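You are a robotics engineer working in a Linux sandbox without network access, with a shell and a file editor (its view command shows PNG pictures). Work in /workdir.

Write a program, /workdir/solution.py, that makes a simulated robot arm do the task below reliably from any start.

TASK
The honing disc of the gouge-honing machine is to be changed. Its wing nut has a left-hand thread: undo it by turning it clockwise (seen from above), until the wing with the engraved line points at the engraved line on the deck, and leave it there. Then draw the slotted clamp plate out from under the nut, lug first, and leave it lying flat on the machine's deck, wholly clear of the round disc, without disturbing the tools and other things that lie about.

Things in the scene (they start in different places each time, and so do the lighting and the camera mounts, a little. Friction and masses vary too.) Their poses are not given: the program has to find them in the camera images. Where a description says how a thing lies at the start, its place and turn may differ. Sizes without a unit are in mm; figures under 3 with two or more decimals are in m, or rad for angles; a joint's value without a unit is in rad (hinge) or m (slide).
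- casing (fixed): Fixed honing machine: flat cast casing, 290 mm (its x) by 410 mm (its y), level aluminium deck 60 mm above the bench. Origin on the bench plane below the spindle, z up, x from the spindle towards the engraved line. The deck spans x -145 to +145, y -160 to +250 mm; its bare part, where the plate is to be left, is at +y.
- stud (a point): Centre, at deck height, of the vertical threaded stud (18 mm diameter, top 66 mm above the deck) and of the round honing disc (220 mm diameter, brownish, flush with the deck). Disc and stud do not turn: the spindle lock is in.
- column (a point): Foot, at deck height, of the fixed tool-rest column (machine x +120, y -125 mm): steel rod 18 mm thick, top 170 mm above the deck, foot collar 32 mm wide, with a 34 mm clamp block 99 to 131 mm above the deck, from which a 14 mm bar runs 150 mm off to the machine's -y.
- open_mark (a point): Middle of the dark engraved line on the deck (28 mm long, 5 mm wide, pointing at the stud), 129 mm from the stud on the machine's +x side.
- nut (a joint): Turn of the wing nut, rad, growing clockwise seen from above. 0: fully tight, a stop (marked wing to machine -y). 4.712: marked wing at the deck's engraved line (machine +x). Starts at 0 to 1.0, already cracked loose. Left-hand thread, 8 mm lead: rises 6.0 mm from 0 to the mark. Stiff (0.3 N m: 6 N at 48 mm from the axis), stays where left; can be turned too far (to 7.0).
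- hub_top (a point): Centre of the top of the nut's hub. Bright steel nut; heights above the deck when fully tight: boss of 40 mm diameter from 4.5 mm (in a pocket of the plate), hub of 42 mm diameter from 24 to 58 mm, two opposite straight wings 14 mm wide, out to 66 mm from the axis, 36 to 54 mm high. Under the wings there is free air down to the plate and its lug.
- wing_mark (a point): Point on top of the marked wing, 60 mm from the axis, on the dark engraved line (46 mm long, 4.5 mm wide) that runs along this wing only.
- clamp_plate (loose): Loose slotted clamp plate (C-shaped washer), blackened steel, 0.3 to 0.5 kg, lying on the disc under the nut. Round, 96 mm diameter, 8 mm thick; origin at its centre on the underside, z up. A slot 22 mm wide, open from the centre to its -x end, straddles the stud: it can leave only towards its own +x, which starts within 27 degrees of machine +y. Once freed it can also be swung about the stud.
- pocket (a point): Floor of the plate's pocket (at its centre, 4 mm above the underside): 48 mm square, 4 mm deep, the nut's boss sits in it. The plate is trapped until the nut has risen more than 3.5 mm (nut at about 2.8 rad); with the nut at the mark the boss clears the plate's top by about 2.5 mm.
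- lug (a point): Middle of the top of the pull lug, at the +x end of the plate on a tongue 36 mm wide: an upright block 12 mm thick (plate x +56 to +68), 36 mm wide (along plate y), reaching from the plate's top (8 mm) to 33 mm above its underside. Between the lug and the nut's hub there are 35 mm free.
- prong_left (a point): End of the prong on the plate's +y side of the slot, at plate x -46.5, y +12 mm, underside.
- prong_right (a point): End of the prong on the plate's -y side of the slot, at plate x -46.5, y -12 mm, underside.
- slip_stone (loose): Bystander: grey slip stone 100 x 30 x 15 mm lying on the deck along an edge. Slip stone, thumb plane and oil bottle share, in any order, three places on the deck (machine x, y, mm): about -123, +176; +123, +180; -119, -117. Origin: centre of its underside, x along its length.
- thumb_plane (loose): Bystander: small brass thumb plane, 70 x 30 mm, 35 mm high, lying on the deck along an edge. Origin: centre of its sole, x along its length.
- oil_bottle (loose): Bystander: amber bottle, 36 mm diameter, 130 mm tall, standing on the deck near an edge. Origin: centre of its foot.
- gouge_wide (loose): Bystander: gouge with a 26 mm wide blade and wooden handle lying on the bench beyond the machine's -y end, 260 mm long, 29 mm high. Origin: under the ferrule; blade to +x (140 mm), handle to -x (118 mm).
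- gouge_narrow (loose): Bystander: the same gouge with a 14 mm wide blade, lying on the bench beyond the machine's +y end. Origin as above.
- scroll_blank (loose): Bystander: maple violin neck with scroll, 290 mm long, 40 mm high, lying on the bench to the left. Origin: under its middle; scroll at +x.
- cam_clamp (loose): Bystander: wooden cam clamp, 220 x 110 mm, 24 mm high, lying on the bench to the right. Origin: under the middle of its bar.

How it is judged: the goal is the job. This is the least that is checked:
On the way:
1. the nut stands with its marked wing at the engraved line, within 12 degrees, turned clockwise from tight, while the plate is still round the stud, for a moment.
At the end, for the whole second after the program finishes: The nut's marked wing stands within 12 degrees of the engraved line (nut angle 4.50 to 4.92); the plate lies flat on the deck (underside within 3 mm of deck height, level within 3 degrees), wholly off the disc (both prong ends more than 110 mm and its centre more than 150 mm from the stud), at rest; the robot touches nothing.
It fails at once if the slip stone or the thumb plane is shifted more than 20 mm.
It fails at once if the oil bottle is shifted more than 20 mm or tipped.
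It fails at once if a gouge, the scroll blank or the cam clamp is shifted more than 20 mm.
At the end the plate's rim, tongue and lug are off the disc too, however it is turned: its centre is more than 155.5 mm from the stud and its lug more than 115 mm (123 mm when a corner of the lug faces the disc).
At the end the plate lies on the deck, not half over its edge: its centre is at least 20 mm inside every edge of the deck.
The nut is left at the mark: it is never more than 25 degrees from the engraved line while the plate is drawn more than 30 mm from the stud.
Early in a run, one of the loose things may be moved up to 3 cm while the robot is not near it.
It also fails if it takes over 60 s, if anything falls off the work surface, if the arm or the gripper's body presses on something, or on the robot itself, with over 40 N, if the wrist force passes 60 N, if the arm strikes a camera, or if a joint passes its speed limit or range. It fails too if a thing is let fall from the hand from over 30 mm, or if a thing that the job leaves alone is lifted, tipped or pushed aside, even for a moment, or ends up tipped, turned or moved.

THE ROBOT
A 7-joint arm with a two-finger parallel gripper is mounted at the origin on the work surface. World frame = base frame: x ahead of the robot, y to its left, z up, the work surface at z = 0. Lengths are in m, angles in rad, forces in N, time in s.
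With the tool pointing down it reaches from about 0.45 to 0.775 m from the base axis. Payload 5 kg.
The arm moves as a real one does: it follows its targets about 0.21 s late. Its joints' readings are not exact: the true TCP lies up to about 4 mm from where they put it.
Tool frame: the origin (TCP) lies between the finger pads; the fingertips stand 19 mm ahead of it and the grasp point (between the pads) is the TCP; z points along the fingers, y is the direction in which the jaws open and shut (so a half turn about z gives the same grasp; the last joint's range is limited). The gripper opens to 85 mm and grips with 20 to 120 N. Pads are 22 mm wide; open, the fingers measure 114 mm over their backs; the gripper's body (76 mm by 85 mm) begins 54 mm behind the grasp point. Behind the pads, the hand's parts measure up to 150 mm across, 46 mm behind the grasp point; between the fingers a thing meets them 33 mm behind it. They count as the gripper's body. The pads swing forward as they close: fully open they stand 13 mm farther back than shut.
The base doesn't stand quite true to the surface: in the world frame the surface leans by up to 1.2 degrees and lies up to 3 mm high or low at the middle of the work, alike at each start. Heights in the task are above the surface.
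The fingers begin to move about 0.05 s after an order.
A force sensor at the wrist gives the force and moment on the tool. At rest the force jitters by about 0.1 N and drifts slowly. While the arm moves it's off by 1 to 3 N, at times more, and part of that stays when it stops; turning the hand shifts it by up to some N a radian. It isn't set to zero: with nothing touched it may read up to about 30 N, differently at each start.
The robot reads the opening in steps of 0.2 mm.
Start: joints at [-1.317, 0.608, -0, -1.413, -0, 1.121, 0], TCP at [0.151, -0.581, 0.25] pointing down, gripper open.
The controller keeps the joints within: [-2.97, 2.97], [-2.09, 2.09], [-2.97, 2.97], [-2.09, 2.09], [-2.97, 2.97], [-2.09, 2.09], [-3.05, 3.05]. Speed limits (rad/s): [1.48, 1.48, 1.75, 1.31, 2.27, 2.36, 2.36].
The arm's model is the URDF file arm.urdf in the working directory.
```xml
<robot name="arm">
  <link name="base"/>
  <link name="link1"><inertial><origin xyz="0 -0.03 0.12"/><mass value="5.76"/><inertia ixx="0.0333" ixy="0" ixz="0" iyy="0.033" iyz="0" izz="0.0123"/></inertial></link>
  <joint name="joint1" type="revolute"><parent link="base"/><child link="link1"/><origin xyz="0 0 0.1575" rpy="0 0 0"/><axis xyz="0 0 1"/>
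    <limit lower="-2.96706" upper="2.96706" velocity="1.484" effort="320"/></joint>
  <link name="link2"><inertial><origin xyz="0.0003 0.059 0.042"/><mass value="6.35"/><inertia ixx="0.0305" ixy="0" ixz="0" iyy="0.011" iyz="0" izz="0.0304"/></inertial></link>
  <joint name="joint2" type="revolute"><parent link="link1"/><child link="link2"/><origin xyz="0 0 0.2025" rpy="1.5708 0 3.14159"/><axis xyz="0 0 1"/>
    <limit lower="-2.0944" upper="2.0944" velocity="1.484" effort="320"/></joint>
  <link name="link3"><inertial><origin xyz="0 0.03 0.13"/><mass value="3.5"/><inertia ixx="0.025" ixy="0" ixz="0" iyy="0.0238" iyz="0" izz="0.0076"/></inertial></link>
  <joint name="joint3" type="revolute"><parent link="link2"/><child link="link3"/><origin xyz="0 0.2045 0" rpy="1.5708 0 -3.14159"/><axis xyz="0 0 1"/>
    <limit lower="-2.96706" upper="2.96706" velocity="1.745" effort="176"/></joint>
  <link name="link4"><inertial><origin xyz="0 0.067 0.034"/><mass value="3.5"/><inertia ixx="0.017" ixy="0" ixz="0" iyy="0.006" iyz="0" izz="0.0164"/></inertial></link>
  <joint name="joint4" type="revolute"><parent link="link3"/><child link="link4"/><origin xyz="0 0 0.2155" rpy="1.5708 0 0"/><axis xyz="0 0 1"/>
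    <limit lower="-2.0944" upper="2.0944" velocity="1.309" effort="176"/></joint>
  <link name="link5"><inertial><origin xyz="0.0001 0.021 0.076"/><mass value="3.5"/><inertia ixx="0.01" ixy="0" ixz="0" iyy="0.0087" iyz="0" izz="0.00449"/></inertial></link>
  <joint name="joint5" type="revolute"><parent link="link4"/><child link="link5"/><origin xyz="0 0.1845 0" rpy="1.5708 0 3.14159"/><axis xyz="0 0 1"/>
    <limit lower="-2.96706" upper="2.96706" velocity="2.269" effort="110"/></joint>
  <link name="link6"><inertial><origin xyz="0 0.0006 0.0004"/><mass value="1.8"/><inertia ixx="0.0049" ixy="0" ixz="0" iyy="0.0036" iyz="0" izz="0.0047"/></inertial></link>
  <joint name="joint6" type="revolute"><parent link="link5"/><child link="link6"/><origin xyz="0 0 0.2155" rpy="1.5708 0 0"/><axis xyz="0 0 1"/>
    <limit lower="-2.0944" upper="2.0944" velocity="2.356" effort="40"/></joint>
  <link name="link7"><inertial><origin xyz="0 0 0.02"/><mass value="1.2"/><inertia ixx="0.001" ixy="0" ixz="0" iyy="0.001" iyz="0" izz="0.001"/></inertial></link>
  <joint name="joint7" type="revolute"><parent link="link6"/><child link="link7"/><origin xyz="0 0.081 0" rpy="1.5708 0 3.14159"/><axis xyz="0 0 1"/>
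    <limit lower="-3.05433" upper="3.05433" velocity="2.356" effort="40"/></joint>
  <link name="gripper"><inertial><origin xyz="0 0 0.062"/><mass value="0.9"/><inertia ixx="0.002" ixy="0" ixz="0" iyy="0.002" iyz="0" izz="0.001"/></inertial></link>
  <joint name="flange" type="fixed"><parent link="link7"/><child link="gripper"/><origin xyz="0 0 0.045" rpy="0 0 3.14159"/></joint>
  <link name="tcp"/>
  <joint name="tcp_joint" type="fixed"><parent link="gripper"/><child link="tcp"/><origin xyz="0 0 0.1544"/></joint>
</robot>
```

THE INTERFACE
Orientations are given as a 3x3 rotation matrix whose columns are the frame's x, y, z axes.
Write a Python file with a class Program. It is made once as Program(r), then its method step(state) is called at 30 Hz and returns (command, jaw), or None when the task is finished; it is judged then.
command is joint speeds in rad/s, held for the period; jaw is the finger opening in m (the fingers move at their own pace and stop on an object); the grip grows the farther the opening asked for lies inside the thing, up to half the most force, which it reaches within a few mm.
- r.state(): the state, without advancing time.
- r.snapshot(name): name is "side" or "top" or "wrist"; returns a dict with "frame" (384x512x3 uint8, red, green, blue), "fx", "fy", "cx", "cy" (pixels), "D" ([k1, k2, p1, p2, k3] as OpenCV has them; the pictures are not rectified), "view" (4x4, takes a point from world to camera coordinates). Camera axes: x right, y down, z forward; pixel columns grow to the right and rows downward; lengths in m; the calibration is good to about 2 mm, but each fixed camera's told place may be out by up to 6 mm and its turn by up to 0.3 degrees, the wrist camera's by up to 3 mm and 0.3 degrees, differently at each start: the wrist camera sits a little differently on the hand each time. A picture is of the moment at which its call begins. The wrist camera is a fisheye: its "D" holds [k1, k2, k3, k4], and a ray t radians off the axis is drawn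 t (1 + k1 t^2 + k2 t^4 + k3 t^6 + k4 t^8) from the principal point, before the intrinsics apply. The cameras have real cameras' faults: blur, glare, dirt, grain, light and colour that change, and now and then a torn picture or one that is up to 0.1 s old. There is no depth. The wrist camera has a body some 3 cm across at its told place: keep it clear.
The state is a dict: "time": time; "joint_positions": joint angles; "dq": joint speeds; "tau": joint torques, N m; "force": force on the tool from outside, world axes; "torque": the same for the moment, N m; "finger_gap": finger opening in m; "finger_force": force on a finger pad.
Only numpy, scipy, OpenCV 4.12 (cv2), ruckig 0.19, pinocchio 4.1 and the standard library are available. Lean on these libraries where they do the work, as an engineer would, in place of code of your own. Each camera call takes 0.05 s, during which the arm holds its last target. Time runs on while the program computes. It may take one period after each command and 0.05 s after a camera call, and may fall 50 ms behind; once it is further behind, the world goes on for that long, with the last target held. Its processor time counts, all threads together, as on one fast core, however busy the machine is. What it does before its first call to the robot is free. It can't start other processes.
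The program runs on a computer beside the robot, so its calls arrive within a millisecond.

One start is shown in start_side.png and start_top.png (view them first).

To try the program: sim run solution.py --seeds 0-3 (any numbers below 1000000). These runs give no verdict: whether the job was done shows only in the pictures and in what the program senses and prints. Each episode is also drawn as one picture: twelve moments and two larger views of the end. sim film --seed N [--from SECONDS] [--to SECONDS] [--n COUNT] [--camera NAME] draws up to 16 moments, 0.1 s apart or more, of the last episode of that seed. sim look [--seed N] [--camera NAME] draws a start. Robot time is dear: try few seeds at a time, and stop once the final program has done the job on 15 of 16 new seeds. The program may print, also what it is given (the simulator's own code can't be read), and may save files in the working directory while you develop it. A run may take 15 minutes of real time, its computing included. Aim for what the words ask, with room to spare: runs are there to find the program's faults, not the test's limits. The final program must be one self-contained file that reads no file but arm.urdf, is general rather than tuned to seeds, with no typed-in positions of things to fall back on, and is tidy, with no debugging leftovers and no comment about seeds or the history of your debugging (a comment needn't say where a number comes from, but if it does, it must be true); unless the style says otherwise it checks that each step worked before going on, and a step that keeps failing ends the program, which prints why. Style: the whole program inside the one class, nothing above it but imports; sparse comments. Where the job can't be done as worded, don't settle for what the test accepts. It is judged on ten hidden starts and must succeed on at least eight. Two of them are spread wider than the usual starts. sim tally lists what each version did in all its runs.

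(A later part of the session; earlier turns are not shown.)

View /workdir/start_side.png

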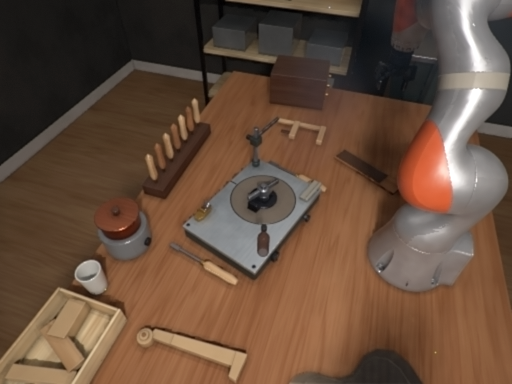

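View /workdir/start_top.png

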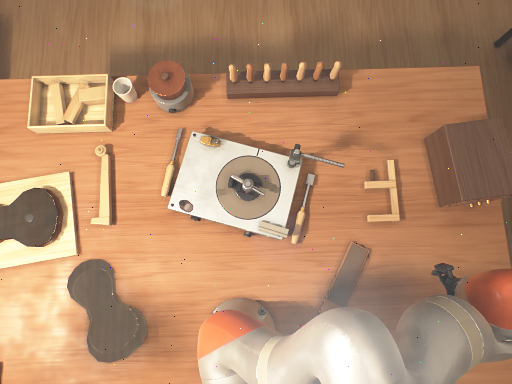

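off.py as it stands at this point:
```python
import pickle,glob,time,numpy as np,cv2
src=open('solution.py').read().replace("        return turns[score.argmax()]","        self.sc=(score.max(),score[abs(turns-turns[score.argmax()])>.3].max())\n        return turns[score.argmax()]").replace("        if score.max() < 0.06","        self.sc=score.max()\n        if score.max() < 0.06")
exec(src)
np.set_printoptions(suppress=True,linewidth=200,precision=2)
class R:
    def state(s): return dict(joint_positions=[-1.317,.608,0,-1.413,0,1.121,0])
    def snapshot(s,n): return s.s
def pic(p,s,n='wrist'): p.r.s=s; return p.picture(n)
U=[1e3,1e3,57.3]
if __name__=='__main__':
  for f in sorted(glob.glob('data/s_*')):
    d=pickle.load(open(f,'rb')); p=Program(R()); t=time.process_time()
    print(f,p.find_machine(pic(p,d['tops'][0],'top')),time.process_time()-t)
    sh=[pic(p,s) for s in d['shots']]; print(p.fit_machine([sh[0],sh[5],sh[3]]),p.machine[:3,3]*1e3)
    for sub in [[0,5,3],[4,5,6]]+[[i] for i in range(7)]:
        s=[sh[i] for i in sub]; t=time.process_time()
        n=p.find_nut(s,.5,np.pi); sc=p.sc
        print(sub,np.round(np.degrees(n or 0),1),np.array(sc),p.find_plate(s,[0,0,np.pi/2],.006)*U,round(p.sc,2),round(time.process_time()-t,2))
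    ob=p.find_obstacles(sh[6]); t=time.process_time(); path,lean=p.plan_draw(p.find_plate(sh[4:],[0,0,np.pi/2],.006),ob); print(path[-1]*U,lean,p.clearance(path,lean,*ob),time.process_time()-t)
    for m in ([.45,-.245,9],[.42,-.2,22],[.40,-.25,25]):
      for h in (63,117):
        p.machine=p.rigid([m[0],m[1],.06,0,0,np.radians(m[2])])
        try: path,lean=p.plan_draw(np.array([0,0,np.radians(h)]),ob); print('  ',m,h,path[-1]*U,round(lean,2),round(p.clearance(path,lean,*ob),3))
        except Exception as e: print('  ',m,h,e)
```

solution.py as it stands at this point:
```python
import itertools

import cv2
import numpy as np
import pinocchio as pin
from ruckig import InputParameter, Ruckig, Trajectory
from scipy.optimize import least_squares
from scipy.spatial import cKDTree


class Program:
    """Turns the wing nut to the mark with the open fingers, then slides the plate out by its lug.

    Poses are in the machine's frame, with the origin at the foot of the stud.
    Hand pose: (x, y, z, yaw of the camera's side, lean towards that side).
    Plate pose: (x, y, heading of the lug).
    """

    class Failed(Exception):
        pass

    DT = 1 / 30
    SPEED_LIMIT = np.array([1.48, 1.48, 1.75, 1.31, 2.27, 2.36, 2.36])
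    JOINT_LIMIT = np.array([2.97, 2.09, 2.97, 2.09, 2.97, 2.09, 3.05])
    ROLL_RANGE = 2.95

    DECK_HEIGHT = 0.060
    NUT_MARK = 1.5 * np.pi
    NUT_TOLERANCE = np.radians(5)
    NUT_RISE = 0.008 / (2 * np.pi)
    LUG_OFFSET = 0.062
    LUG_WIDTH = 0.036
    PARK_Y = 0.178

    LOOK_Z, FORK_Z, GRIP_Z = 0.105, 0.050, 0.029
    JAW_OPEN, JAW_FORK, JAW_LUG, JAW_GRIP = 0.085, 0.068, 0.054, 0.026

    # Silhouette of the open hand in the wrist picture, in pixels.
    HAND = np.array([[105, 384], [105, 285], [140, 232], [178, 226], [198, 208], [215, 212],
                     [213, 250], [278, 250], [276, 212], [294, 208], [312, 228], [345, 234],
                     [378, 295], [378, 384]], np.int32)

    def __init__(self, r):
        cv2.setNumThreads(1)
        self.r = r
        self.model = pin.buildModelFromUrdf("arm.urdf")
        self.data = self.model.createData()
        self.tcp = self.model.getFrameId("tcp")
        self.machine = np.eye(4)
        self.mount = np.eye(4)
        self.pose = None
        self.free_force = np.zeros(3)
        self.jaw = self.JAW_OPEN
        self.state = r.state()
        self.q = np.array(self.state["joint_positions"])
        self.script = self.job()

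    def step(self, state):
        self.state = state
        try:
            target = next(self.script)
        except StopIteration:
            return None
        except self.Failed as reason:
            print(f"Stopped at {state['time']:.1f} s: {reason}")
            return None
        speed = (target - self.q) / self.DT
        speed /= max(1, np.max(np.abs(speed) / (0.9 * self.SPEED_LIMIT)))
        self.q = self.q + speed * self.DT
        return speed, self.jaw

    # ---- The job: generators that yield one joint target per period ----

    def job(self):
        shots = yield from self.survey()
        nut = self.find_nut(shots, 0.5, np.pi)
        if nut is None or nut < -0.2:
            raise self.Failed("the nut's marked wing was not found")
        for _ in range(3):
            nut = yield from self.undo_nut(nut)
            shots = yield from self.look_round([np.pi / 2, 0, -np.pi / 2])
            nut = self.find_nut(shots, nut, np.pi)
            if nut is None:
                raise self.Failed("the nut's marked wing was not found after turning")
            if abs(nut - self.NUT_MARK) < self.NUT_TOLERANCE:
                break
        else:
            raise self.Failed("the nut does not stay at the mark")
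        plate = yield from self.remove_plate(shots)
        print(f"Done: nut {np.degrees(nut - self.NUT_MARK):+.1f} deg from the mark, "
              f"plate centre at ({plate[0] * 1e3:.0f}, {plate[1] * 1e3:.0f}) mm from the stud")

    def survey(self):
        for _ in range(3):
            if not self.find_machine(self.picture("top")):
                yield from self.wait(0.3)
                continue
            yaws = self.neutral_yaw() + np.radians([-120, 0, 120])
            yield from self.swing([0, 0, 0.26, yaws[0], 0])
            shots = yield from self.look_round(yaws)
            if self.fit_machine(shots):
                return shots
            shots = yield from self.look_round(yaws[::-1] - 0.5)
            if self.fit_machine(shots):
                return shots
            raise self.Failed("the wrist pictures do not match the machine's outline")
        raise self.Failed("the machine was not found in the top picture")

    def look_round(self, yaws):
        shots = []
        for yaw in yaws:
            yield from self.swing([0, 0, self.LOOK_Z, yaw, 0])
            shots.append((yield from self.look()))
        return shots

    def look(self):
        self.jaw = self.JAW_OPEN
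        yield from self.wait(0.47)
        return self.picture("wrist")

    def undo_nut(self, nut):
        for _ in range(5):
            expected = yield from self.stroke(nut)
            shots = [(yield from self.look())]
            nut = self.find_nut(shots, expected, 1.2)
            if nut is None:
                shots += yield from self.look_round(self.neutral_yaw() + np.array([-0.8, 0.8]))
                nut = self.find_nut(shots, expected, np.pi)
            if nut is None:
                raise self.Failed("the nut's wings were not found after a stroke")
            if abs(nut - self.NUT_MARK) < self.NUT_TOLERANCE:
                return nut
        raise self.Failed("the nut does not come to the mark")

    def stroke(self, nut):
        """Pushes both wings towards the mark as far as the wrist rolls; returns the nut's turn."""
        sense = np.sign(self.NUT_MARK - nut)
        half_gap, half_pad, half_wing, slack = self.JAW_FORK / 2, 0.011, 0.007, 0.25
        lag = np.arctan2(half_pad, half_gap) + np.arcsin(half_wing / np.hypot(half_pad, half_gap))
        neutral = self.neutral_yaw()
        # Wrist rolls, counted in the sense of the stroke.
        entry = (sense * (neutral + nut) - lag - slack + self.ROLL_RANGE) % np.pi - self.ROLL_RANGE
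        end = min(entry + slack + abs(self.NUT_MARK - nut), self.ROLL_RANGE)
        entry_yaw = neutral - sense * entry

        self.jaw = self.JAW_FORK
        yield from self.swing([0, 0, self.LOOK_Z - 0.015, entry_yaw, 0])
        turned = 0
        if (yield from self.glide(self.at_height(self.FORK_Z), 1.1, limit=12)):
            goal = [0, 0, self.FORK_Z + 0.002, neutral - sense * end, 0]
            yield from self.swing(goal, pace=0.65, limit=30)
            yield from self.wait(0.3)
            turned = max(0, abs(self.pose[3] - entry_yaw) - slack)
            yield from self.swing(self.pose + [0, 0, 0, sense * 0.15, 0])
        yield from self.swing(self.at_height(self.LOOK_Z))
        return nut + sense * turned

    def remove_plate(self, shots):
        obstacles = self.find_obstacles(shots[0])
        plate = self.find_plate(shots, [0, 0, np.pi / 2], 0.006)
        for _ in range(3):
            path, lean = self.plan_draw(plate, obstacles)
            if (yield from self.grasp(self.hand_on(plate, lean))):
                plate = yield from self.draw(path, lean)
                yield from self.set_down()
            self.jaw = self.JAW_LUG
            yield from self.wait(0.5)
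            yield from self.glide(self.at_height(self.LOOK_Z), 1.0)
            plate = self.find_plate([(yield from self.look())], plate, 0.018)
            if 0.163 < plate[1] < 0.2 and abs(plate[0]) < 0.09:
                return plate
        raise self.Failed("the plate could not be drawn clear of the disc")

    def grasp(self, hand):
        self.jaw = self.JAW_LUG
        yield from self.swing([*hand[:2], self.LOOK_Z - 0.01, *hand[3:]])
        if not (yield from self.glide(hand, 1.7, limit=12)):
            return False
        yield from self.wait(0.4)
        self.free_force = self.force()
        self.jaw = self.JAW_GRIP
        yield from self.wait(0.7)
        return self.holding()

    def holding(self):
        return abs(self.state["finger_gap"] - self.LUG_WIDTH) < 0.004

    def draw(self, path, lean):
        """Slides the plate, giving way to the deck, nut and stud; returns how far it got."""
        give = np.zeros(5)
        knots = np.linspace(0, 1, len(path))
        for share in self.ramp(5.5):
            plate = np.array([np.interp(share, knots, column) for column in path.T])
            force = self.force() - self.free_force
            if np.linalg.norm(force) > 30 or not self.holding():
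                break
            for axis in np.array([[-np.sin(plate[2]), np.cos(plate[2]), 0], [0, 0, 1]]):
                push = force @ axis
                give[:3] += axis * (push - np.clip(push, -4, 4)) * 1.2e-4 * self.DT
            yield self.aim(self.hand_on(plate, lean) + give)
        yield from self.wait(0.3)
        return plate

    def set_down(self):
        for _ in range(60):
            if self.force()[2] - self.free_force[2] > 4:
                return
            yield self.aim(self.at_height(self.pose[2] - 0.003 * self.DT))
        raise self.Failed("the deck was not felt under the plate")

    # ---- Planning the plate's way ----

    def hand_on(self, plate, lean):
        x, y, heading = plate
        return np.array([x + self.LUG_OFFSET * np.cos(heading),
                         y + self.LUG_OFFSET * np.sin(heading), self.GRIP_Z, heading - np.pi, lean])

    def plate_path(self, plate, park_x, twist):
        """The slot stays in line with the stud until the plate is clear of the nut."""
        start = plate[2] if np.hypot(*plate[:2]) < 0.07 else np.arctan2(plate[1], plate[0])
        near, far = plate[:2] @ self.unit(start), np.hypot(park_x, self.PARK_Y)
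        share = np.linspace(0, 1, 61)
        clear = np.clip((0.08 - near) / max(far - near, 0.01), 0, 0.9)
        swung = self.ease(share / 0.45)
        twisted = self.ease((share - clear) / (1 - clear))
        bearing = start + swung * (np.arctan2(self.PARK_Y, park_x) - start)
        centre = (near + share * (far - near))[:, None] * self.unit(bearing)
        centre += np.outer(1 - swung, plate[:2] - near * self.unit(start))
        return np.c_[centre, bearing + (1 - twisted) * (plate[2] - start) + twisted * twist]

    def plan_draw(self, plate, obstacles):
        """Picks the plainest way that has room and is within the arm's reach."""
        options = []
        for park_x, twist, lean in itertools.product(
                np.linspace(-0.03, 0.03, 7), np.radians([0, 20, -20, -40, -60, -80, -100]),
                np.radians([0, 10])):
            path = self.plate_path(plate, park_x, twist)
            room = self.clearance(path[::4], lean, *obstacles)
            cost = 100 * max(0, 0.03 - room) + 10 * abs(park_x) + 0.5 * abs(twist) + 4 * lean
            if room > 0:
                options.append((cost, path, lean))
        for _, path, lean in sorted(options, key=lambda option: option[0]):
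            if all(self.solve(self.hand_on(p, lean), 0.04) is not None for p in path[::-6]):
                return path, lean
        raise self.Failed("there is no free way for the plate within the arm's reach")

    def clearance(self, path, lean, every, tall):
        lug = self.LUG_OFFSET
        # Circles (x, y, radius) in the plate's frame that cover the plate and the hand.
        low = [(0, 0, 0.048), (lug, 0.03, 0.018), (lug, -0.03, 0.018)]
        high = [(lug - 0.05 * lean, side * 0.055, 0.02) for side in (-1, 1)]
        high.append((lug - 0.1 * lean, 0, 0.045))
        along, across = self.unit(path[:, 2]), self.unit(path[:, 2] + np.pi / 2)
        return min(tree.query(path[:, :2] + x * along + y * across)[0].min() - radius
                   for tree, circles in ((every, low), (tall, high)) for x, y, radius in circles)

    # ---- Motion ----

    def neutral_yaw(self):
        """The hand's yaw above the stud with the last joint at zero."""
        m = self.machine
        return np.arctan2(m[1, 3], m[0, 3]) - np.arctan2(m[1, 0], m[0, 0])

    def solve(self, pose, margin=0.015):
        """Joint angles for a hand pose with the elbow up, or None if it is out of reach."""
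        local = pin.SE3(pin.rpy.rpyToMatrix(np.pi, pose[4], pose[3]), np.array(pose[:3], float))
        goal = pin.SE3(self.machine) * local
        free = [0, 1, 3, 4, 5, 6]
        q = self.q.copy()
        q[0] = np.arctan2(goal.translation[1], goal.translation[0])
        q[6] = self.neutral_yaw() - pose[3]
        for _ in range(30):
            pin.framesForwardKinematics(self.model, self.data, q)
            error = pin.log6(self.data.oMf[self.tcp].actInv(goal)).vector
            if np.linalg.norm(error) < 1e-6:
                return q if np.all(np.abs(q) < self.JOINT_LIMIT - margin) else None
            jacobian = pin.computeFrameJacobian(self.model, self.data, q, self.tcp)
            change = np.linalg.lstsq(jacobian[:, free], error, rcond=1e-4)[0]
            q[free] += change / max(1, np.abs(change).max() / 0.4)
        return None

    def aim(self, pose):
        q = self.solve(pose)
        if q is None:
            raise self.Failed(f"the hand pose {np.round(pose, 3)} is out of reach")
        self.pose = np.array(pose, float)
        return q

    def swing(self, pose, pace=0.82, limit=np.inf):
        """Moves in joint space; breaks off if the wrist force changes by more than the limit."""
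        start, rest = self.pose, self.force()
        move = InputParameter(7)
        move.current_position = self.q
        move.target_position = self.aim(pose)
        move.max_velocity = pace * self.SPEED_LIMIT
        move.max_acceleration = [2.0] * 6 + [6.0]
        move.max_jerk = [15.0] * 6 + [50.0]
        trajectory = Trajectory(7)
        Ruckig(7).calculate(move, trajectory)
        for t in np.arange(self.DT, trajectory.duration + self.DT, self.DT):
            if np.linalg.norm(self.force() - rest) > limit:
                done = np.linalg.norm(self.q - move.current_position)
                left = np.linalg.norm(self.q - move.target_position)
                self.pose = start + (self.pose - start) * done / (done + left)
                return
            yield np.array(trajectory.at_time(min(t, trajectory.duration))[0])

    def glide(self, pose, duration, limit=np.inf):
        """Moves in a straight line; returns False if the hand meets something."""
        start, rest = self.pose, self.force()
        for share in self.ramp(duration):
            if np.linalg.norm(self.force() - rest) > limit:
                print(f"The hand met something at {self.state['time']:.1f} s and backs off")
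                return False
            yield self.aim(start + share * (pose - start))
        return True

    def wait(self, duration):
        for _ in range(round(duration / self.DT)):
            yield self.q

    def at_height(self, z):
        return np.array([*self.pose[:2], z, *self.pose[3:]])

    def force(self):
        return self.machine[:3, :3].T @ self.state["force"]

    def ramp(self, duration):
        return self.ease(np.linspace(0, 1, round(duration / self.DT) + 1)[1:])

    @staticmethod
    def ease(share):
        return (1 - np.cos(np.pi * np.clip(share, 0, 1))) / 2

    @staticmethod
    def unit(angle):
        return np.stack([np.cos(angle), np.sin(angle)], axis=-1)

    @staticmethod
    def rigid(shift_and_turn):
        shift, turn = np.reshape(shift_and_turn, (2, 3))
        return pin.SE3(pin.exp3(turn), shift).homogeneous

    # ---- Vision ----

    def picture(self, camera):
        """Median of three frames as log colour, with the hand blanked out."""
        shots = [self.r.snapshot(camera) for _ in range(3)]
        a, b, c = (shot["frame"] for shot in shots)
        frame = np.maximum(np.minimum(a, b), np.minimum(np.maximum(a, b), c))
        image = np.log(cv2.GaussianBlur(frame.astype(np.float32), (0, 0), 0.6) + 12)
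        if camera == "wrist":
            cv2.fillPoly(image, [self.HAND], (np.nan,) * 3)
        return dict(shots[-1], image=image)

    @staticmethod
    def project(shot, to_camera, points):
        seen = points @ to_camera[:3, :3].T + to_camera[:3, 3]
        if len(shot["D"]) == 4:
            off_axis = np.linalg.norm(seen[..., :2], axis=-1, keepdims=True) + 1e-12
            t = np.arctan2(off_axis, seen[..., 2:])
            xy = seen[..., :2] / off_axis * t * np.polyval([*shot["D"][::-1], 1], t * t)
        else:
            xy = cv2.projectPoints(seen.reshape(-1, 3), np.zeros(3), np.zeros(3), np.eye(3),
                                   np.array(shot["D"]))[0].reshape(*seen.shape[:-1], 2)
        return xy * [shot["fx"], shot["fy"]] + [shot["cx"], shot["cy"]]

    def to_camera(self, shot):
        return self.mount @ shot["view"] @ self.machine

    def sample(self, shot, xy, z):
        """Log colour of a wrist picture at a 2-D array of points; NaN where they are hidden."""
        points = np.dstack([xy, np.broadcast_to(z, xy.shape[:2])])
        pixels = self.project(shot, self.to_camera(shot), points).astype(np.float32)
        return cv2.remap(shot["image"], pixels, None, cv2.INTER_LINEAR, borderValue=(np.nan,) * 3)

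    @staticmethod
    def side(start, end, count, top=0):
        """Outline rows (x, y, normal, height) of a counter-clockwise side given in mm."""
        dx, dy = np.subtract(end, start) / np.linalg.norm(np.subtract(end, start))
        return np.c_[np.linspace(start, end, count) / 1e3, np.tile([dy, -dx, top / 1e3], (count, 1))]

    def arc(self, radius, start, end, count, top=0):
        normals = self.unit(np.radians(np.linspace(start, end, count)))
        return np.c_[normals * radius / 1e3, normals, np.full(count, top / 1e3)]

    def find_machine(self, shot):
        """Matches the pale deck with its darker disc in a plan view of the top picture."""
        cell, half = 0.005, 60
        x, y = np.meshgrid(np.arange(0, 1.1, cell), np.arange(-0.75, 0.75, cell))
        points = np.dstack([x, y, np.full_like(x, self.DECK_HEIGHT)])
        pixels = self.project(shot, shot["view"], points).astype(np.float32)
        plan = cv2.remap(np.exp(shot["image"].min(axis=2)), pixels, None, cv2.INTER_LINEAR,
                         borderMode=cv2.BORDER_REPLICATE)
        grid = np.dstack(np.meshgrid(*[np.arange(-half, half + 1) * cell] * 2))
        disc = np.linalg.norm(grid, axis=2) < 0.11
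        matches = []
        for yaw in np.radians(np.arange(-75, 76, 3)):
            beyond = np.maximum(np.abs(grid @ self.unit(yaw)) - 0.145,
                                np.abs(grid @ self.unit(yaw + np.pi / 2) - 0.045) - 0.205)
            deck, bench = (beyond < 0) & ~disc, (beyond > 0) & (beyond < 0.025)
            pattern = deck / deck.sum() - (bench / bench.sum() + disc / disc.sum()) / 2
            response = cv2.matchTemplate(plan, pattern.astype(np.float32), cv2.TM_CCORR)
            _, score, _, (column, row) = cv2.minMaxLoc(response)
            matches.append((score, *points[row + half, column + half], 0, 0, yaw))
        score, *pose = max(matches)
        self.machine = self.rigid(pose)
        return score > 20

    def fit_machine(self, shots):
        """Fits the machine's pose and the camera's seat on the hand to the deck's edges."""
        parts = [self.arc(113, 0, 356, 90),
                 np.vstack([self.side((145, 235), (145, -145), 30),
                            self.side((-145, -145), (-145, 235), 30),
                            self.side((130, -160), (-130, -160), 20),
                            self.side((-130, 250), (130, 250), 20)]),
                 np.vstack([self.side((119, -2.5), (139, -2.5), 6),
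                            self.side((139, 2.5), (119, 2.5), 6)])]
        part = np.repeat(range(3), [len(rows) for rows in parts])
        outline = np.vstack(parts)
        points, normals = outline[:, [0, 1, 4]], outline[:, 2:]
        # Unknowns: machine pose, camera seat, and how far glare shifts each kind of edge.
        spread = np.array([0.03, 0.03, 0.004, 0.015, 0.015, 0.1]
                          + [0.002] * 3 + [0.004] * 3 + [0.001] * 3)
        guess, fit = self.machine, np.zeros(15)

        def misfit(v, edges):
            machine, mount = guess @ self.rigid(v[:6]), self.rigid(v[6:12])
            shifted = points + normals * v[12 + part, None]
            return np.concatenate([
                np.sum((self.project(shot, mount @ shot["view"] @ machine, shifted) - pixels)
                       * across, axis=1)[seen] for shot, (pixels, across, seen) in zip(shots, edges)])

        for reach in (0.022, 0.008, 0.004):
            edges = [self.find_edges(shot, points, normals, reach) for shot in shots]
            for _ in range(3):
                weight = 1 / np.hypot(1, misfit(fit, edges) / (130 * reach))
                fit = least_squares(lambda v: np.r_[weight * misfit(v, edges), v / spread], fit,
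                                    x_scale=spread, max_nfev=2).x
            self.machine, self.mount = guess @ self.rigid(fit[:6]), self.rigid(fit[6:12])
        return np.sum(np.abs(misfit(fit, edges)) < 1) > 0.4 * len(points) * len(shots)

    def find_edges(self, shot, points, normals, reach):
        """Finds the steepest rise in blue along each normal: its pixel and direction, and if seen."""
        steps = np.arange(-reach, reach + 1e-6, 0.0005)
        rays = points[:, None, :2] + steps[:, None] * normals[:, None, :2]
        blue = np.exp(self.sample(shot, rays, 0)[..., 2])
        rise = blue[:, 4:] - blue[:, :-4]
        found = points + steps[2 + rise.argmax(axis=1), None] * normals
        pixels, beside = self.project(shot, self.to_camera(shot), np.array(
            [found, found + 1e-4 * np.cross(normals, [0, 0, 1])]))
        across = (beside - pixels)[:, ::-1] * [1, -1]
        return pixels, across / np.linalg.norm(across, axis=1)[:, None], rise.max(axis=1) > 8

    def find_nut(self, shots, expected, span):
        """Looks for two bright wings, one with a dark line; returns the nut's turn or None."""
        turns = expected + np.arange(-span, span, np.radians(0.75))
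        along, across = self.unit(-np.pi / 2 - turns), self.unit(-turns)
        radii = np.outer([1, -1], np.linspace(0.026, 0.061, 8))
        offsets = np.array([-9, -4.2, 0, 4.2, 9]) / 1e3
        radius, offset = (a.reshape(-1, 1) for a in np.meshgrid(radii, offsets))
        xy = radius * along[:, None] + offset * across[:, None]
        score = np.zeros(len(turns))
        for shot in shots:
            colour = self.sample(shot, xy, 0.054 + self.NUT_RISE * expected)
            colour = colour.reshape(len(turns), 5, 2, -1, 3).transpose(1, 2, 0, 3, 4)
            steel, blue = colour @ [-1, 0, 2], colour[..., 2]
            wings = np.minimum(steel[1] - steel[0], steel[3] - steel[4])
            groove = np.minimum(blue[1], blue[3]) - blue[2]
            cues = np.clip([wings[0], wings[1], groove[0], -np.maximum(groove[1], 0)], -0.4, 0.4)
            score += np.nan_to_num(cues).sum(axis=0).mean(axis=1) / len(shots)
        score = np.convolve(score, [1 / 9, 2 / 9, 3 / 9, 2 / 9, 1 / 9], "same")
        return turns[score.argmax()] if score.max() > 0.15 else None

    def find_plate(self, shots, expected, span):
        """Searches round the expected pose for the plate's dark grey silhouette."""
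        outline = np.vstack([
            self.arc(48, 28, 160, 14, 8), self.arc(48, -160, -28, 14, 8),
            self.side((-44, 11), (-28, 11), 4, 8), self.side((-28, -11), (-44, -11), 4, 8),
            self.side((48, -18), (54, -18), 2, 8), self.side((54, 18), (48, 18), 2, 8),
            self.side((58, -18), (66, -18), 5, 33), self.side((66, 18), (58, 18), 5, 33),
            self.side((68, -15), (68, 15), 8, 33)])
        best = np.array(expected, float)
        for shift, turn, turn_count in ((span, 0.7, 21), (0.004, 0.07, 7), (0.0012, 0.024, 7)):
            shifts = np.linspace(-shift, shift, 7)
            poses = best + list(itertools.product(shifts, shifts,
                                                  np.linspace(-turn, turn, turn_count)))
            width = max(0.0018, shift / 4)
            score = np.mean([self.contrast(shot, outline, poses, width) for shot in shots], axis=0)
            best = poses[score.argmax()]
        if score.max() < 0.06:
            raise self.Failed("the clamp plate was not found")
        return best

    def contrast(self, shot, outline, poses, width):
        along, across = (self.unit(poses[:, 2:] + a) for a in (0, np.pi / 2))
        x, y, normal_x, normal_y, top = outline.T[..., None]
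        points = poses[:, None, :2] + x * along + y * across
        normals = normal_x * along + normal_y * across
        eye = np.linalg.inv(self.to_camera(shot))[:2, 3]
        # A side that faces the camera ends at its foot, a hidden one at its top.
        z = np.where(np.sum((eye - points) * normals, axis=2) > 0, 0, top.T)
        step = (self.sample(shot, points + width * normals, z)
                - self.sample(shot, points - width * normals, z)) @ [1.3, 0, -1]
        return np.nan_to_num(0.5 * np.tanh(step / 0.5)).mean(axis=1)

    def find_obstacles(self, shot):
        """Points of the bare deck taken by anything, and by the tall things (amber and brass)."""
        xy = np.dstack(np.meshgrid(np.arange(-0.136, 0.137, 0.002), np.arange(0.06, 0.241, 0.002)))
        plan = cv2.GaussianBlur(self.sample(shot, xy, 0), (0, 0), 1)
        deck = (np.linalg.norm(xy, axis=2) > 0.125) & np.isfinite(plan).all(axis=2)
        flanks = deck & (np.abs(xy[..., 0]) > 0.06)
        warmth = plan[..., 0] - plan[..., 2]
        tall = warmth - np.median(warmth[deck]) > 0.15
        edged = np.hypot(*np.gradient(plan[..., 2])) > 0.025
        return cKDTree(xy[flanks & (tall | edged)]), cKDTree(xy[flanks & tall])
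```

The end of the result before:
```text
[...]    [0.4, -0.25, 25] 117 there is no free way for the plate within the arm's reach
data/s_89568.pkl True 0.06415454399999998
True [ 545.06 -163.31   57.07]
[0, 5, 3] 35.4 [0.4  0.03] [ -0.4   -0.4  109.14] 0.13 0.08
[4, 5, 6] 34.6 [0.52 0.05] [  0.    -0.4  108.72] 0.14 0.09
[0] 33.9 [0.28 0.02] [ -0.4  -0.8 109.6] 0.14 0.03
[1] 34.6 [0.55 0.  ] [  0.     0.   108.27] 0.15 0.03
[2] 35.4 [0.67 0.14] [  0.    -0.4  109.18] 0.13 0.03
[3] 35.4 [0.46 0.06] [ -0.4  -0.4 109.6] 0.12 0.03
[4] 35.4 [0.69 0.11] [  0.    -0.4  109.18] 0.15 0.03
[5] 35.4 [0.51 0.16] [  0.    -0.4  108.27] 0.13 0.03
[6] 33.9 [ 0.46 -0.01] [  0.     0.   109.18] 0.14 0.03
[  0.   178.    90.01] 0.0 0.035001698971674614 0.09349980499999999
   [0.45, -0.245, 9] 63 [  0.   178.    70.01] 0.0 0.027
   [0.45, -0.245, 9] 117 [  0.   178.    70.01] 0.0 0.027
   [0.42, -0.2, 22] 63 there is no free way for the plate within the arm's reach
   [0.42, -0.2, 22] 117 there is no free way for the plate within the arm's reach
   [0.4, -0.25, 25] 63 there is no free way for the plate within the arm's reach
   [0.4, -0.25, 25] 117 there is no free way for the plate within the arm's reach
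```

```bash
cd /workdir; cat > tail.py <<'E'


import pickle
Base = Program
class Program(Base):
    def __init__(s, r):
        s.log=[]; s.pics=[]; s.ev=[]
        super().__init__(r)
    def say(s,*a): print('%.1f'%s.state['time'],*a)
    def picture(s,c):
        p=super().picture(c); s.pics.append(dict(p,image=p['image'].astype(np.float16),t=s.state['time'])); return p
    def fit_machine(s,sh):
        ok=super().fit_machine(sh); s.say('machine',ok,(s.machine[:3,3]*1e3).round(1),np.degrees(pin.rpy.matrixToRpy(s.machine[:3,:3])).round(1),(s.mount[:3,3]*1e3).round(1)); return ok
    def find_nut(s,sh,e,sp):
        n=super().find_nut(sh,e,sp); s.say('nut exp %.1f got %.1f'%(np.degrees(e),np.degrees(n or 0)),np.round(s.sc,2)); return n
    def find_plate(s,sh,e,sp):
        n=super().find_plate(sh,e,sp); s.say('plate',(np.array(e)*[1e3,1e3,57.3]).round(1),(n*[1e3,1e3,57.3]).round(1),np.round(s.sc,2)); return n
    def plan_draw(s,p,o):
        path,lean=super().plan_draw(p,o); s.say('plan',(path[-1]*[1e3,1e3,57.3]).round(),round(lean,2),'room %.3f'%s.clearance(path,lean,*o)); return path,lean
    def draw(s,*a):
        i=len(s.log); p=yield from super().draw(*a); L=np.array(s.log[i:]); F=L[:,1:4]-s.free_force
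        s.say('draw F',F.min(0).round(1),F.max(0).round(1),'end',F[-1].round(1),'gap',(L[:,4].min()*1e3).round(1),(L[:,4].max()*1e3).round(1),'z %.1f'%(s.pose[2]*1e3)); return p
    def set_down(s):
        yield from super().set_down(); s.say('down z %.1f'%(s.pose[2]*1e3))
    def step(s,st):
        o=super().step(st)
        s.log.append([st['time'],*s.force(),st['finger_gap'],st['torque'][2],st['joint_positions'][6],*(s.pose if s.pose is not None else np.zeros(5)),st['finger_force']])
        if o is None:
            n=int(abs(s.pics[0]['view'][0][3])*1e6); print('id',n)
            pickle.dump(dict(log=np.array(s.log),pics=s.pics,machine=s.machine,mount=s.mount),open('data/r_%d.pkl'%n,'wb'))
        return o
E
cat > mk.py <<'E'
import re
s=open('solution.py').read()
s=s.replace("        return turns[score.argmax()]","        self.sc=(score.max(),score[abs(turns-turns[score.argmax()])>.3].max())\n        return turns[score.argmax()]").replace("        if score.max() < ","        self.sc=score.max()\n        if score.max() < ")
open('dev.py','w').write(s+open('tail.py').read())
E
python3 mk.py; sim run dev.py --seeds 4-5
```

```text
seed 4: ran (40.23 s)
  peaks (forces smoothed over 0.04 s; joint_speed as a share of its limit): {'wrist_N': 10.99, 'joint_speed': 0.82}
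  printed:
    7.5 machine True [ 545.2 -163.2   57.4] [  0.5  -0.5 -19.7] [-0.4  0.2  0.8]
    7.5 nut exp 28.6 got 35.4 [0.44 0.02]
    14.5 nut exp 195.2 got 194.7 [0.28 0.  ]
    21.1 nut exp 270.0 got 269.5 [ 0.79 -0.02]
    27.2 nut exp 269.5 got 269.5 [0.4  0.08]
    27.2 plate [ 0.  0. 90.] [  0.   -0.9 109.2] 0.12
    27.2 plan [  0. 178.  90.] 0.0 room 0.035
    36.6 draw F [-1.5 -2.3 -0.1] [0.7 0.4 8.9] end [-0.  -0.4 -0. ] gap 34.8 34.8 z 29.3
    36.8 down z 28.7
    38.8 plate [  0. 178.  90.] [  0.4 177.1  90.9] 0.19
    Done: nut -0.5 deg from the mark, plate centre at (0, 177) mm from the stud
    id 89568
seed 5: ran (40.53 s, 0.06 s of it while the program computed)
  peaks (forces smoothed over 0.04 s; joint_speed as a share of its limit): {'wrist_N': 11.08, 'joint_speed': 0.82}
  printed:
    7.5 machine True [ 506.5 -132.2   57.1] [  0.3  -0.8 -10.5] [-0.  -0.6  0.6]
    7.5 nut exp 28.6 got 3.1 [ 0.5  -0.01]
    14.6 nut exp 202.3 got 204.8 [ 0.38 -0.03]
    21.1 nut exp 270.0 got 270.2 [ 0.57 -0.06]
    27.3 nut exp 270.2 got 269.5 [0.34 0.  ]
    27.3 plate [ 0.  0. 90.] [-0.4 -0.4 66.4] 0.15
    27.3 plan [  0. 178.  90.] 0.0 room 0.031
    36.8 draw F [-1.7 -2.2 -2.8] [0.7 0.2 9.6] end [ 0.  -0.7 -2.1] gap 34.8 34.8 z 29.2
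    37.1 down z 28.3
    39.1 plate [  0. 178.  90.] [ -0.4 177.5  90. ] 0.18
    Done: nut -0.5 deg from the mark, plate centre at (-0, 177) mm from the stud
    id 15904
seed 4 drawn, picture: /workdir/pics/film_30_4.png
seed 5 drawn, picture: /workdir/pics/film_30_5.png
2 run
```

View /workdir/pics/film_30_5.png

```bash
cd /workdir; cat > mc.py <<'E'
from off import *
import sys
obs=[]
for f in sorted(glob.glob('data/s_*')):
    d=pickle.load(open(f,'rb')); p=Program(R()); p.find_machine(pic(p,d['tops'][0],'top'))
    sh=[pic(p,s) for s in d['shots']]; p.fit_machine(sh[:4]); obs.append(p.find_obstacles(sh[6]))
for r in (.43,.45,.47,.5,.53):
    out=[]
    for diff in (20,30,35,40,45,50,55,60):
        p.machine=p.rigid([r,0,.058,0.005,-.012,np.radians(diff)]); k=[]
        for ob,h in zip(obs,(70,90,100,115)):
            try: path,lean=p.plan_draw(np.array([0,0,np.radians(h)]),ob); k.append('%2d'%(p.clearance(path,lean,*ob)*1e3))
            except Program.Failed: k.append('--')
        out.append(','.join(k))
    print(r,' | '.join(out))
E
OMP_NUM_THREADS=1 python3 mc.py; python3 -c "
import pickle,numpy as np
np.set_printoptions(suppress=True,precision=3,linewidth=200,threshold=99999)
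print(pickle.load(open('data/r_15904.pkl','rb'))['log'][260::10][:,[0,1,2,3,4,5,6,9,12]])"
```

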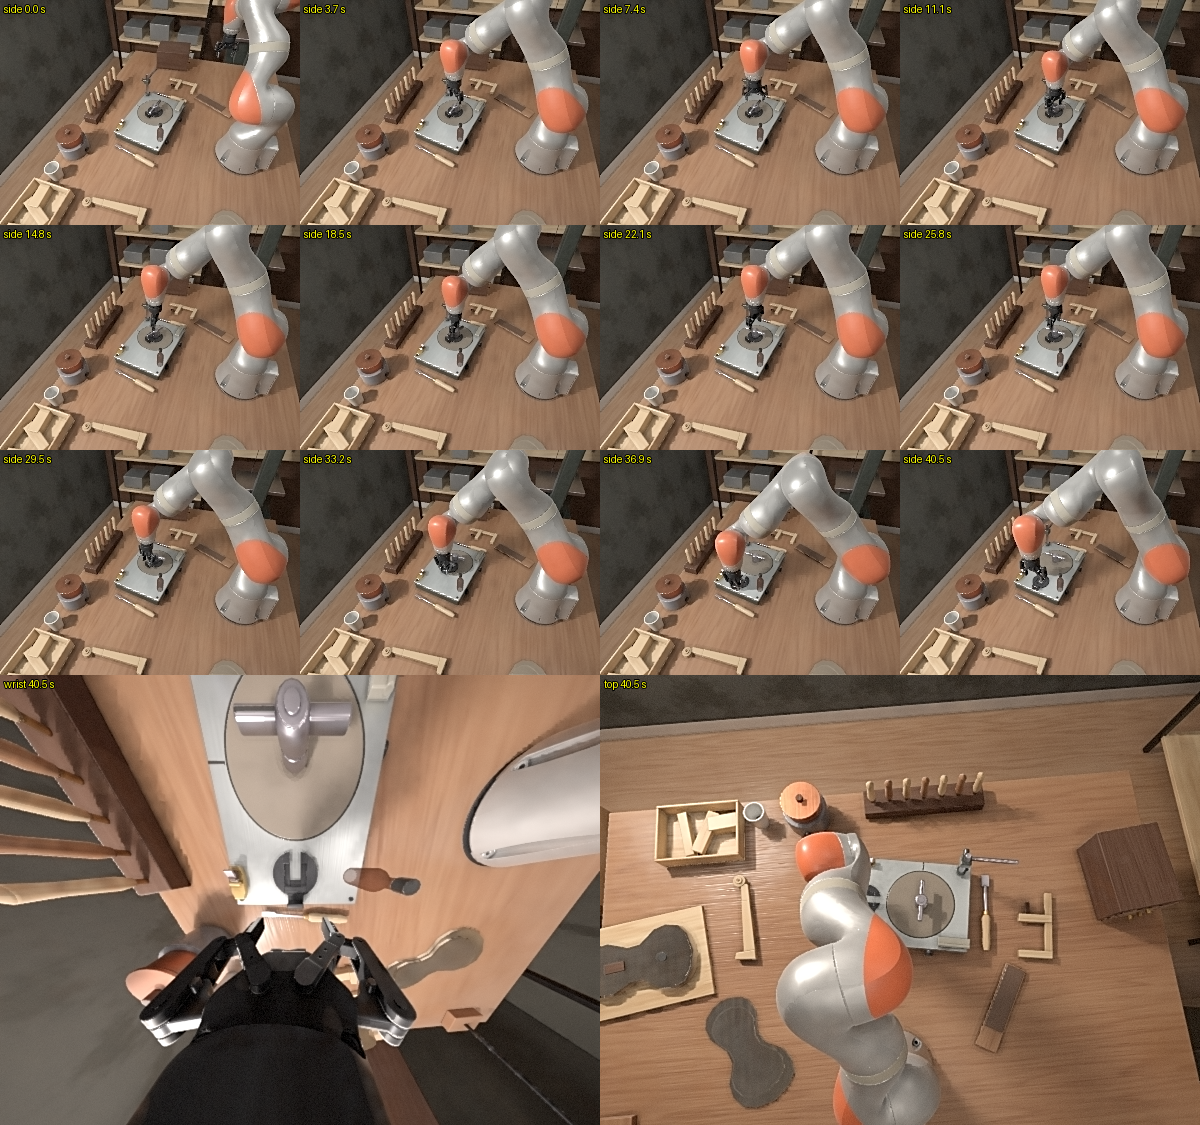

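```text
0.43 --,--,--,-- | --,--,--,-- | --,--,--,-- | --,--,--,-- | --,--,--,-- | --,--,--,-- | --,--,--,-- | --,--,--,--
0.45 22,26,25,-- | --,--,--,-- | --,--,--,-- | --,--,--,-- | --,--,--,-- | --,--,--,-- | --,--,--,-- | --,--,--,--
0.47 33,37,37,35 | 12,16,13,20 | --,--,--,-- | --,--,--,-- | --,--,--,-- | --,--,--,-- | --,--,--,-- | --,--,--,--
0.5 33,37,37,35 | 33,37,37,35 | 18,24,20,26 | 11,14,14,16 | --,--,--,-- | --,--,--,-- | --,--,--,-- | --,--,--,--
0.53 33,37,37,35 | 33,37,37,35 | 33,37,37,35 | 33,26,25,33 | 17,19,20,26 |  0, 3, 1, 2 | --,--,--,-- | --,--,--,--
[[  9.267   3.853  -9.818  -1.215   0.068   0.341  -0.788   0.075   0.   ]
 [  9.6     4.013 -10.406  -1.286   0.068   0.341  -0.786   0.057   0.   ]
 [  9.933   3.839  -9.855  -2.235   0.068   0.338  -0.786   0.052   0.   ]
 [ 10.267   3.709 -10.238  -2.459   0.068   0.337  -0.741   0.052   0.   ]
 [ 10.6     3.245  -9.536   1.622   0.068   0.548  -0.357   0.052   4.556]
 [ 10.933   1.497  -9.295   8.314   0.068   0.355   0.147   0.052   4.949]
 [ 11.267   1.689  -8.069   8.034   0.068   0.16    0.658   0.052   5.101]
 [ 11.6     2.354  -8.241   8.701   0.068  -0.014   1.17    0.052   5.112]
 [ 11.933   3.258  -9.899   8.755   0.068  -0.068   1.681   0.052   5.119]
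 [ 12.267   3.16   -9.087   9.225   0.068  -0.027   2.192   0.052   5.12 ]
 [ 12.6     2.225  -9.711   8.503   0.068   0.094   2.694   0.052   5.018]
 [ 12.933   2.591 -10.067   7.232   0.068   0.162   2.922   0.052   4.513]
 [ 13.267   2.975  -9.923   1.415   0.068  -0.043   2.935   0.052   1.791]
 [ 13.6     4.032  -9.374  -1.824   0.068  -0.197   2.822   0.105   0.   ]
 [ 13.933   5.047  -9.733  -2.442   0.068  -0.215   2.792   0.105   0.   ]
 [ 14.267   4.318  -9.685  -1.526   0.074  -0.21    2.791   0.105   0.   ]
 [ 14.6     3.928  -9.701  -2.224   0.085  -0.227   2.791   0.105   0.   ]
 [ 15.083   4.253  -8.999  -2.377   0.068  -0.229   2.762   0.09    0.   ]
 [ 15.417   4.356  -9.924  -2.299   0.068  -0.355   2.367   0.09    0.   ]
 [ 15.75    3.669  -9.259  -2.58    0.068  -0.435   1.741   0.09    0.   ]
 [ 16.083   4.532  -9.701  -1.239   0.068  -0.35    1.097   0.09    0.   ]
 [ 16.417   4.301 -10.432  -1.424   0.068  -0.14    0.452   0.09    0.   ]
 [ 16.75    3.35  -10.199  -1.246   0.068   0.147  -0.158   0.09    0.   ]
 [ 17.083   3.812  -9.979  -1.446   0.068   0.23   -0.39    0.086   0.   ]
 [ 17.417   3.456  -9.968  -1.287   0.068   0.225  -0.407   0.069   0.   ]
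 [ 17.75    4.105  -9.599  -3.07    0.068   0.224  -0.408   0.053   0.   ]
 [ 18.083   4.126 -10.017  -2.191   0.068   0.238  -0.408   0.052   0.   ]
 [ 18.417   4.184  -9.785  -1.658   0.068   0.173  -0.282   0.052   0.   ]
 [ 18.75    3.831 -10.065   0.135   0.068   0.33    0.17    0.052   4.513]
 [ 19.083   2.565  -9.313   2.59    0.068   0.123   0.676   0.052   4.569]
 [ 19.417   3.471  -9.36   -0.408   0.068  -0.029   0.953   0.052   3.956]
 [ 19.75    4.14   -9.088  -1.554   0.068  -0.081   0.977   0.052   3.312]
 [ 20.083   3.597 -10.007  -1.814   0.068  -0.282   0.871   0.105   0.   ]
 [ 20.417   4.041  -9.731  -3.581   0.068  -0.283   0.832   0.105   0.   ]
 [ 20.75    3.932 -10.044  -1.434   0.069  -0.278   0.83    0.105   0.   ]
 [ 21.083   3.941  -9.684  -1.891   0.085  -0.286   0.83    0.105   0.   ]
 [ 21.567   3.687  -9.534  -1.742   0.085  -0.273   0.813   0.105   0.   ]
 [ 21.9     3.594  -9.07   -1.488   0.085  -0.128   0.464   0.105   0.   ]
 [ 22.233   4.397  -9.13   -1.608   0.085   0.119  -0.155   0.105   0.   ]
 [ 22.567   4.298 -10.835  -1.968   0.085   0.359  -0.799   0.105   0.   ]
 [ 22.9     3.179  -9.726  -1.826   0.085   0.445  -1.407   0.105   0.   ]
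 [ 23.233   3.779 -10.26   -1.875   0.085   0.424  -1.634   0.105   0.   ]
 [ 23.717   3.876 -10.202  -2.016   0.085   0.418  -1.651   0.105   0.   ]
 [ 24.05    3.952 -10.261  -1.795   0.085   0.438  -1.557   0.105   0.   ]
 [ 24.383   3.824 -10.72   -1.761   0.085   0.401  -1.046   0.105   0.   ]
 [ 24.717   4.075  -9.455  -2.459   0.085   0.228  -0.422   0.105   0.   ]
 [ 25.05    3.918  -9.376  -2.225   0.085   0.094  -0.11    0.105   0.   ]
 [ 25.383   3.807  -9.892  -2.187   0.085   0.112  -0.082   0.105   0.   ]
 [ 25.867   4.032  -9.674  -2.046   0.085   0.08   -0.035   0.105   0.   ]
 [ 26.2     3.274  -9.48   -1.746   0.085  -0.104   0.402   0.105   0.   ]
 [ 26.533   4.314  -9.56   -2.79    0.085  -0.342   1.03    0.105   0.   ]
 [ 26.867   4.251  -9.194  -2.316   0.085  -0.427   1.437   0.105   0.   ]
 [ 27.2     4.123  -9.612  -2.134   0.085  -0.439   1.488   0.105   0.   ]
 [ 27.742   3.555 -11.014  -1.504   0.056  -0.425   1.507   0.095   0.   ]
 [ 28.075   2.715 -10.181  -0.952   0.054  -0.443   1.804   0.095   0.   ]
 [ 28.408   4.509  -9.453  -1.544   0.054  -0.438   1.997   0.092   0.   ]
 [ 28.742   3.448  -9.743  -1.946   0.054  -0.429   2.011   0.079   0.   ]
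 [ 29.075   4.077  -9.913  -2.534   0.054  -0.427   2.011   0.059   0.   ]
 [ 29.408   3.887 -10.038  -2.251   0.054  -0.429   2.011   0.041   0.   ]
 [ 29.742   3.301  -9.681  -2.244   0.054  -0.436   2.011   0.03    0.   ]
 [ 30.075   4.068  -9.53   -1.783   0.054  -0.423   2.011   0.029   0.   ]
 [ 30.408   4.091  -9.555  -2.072   0.048  -0.42    2.011   0.029   0.   ]
 [ 30.742   2.878  -9.589   7.604   0.035  -0.454   2.011   0.029  59.414]
 [ 31.075   2.893  -9.634   7.5     0.035  -0.453   2.011   0.029  59.413]
 [ 31.408   3.512 -11.116   2.96    0.035  -0.434   2.012   0.029  59.115]
 [ 31.742   3.731 -11.39    1.473   0.035  -0.457   2.015   0.029  59.291]
 [ 32.075   3.561 -11.336   1.48    0.035  -0.442   2.011   0.029  59.3  ]
 [ 32.408   3.912 -11.375   0.675   0.035  -0.446   1.986   0.029  59.354]
 [ 32.742   4.254 -10.627  -1.355   0.035  -0.445   1.931   0.029  59.504]
 [ 33.075   4.031 -10.443  -4.144   0.035  -0.438   1.853   0.029  59.799]
 [ 33.408   3.383 -10.667  -3.625   0.035  -0.432   1.784   0.029  59.827]
 [ 33.742   4.266 -10.154  -3.756   0.035  -0.427   1.767   0.029  59.842]
 [ 34.075   3.837  -9.821  -3.868   0.035  -0.418   1.793   0.029  59.841]
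 [ 34.408   3.561 -10.397  -4.653   0.035  -0.44    1.824   0.029  59.844]
 [ 34.742   4.058 -10.412  -3.929   0.035  -0.427   1.853   0.029  59.846]
 [ 35.075   3.845 -10.058  -4.253   0.035  -0.434   1.879   0.029  59.847]
 [ 35.408   4.205  -9.281  -3.591   0.035  -0.426   1.902   0.029  59.848]
 [ 35.742   3.761  -9.871  -3.996   0.035  -0.423   1.92    0.029  59.848]
 [ 36.075   4.265  -9.535  -4.262   0.035  -0.427   1.933   0.029  59.848]
 [ 36.408   4.217 -10.067  -3.809   0.035  -0.424   1.94    0.029  59.848]
 [ 36.742   3.919 -10.153  -4.022   0.035  -0.442   1.943   0.029  59.849]
 [ 37.075   3.304 -10.251   0.612   0.035  -0.452   1.943   0.028  60.317]
 [ 37.408   3.821 -10.077  -2.028   0.054  -0.435   1.943   0.028   0.   ]
 [ 37.742   3.887 -10.055  -2.088   0.054  -0.442   1.943   0.033   0.   ]
 [ 38.075   3.709  -8.957  -3.203   0.054  -0.422   1.943   0.067   0.   ]
 [ 38.408   4.936  -9.523  -2.367   0.054  -0.42    1.943   0.1     0.   ]
 [ 38.742   3.976  -9.697  -1.916   0.065  -0.426   1.943   0.105   0.   ]
 [ 39.075   3.937  -9.761  -2.058   0.085  -0.423   1.943   0.105   0.   ]]
```

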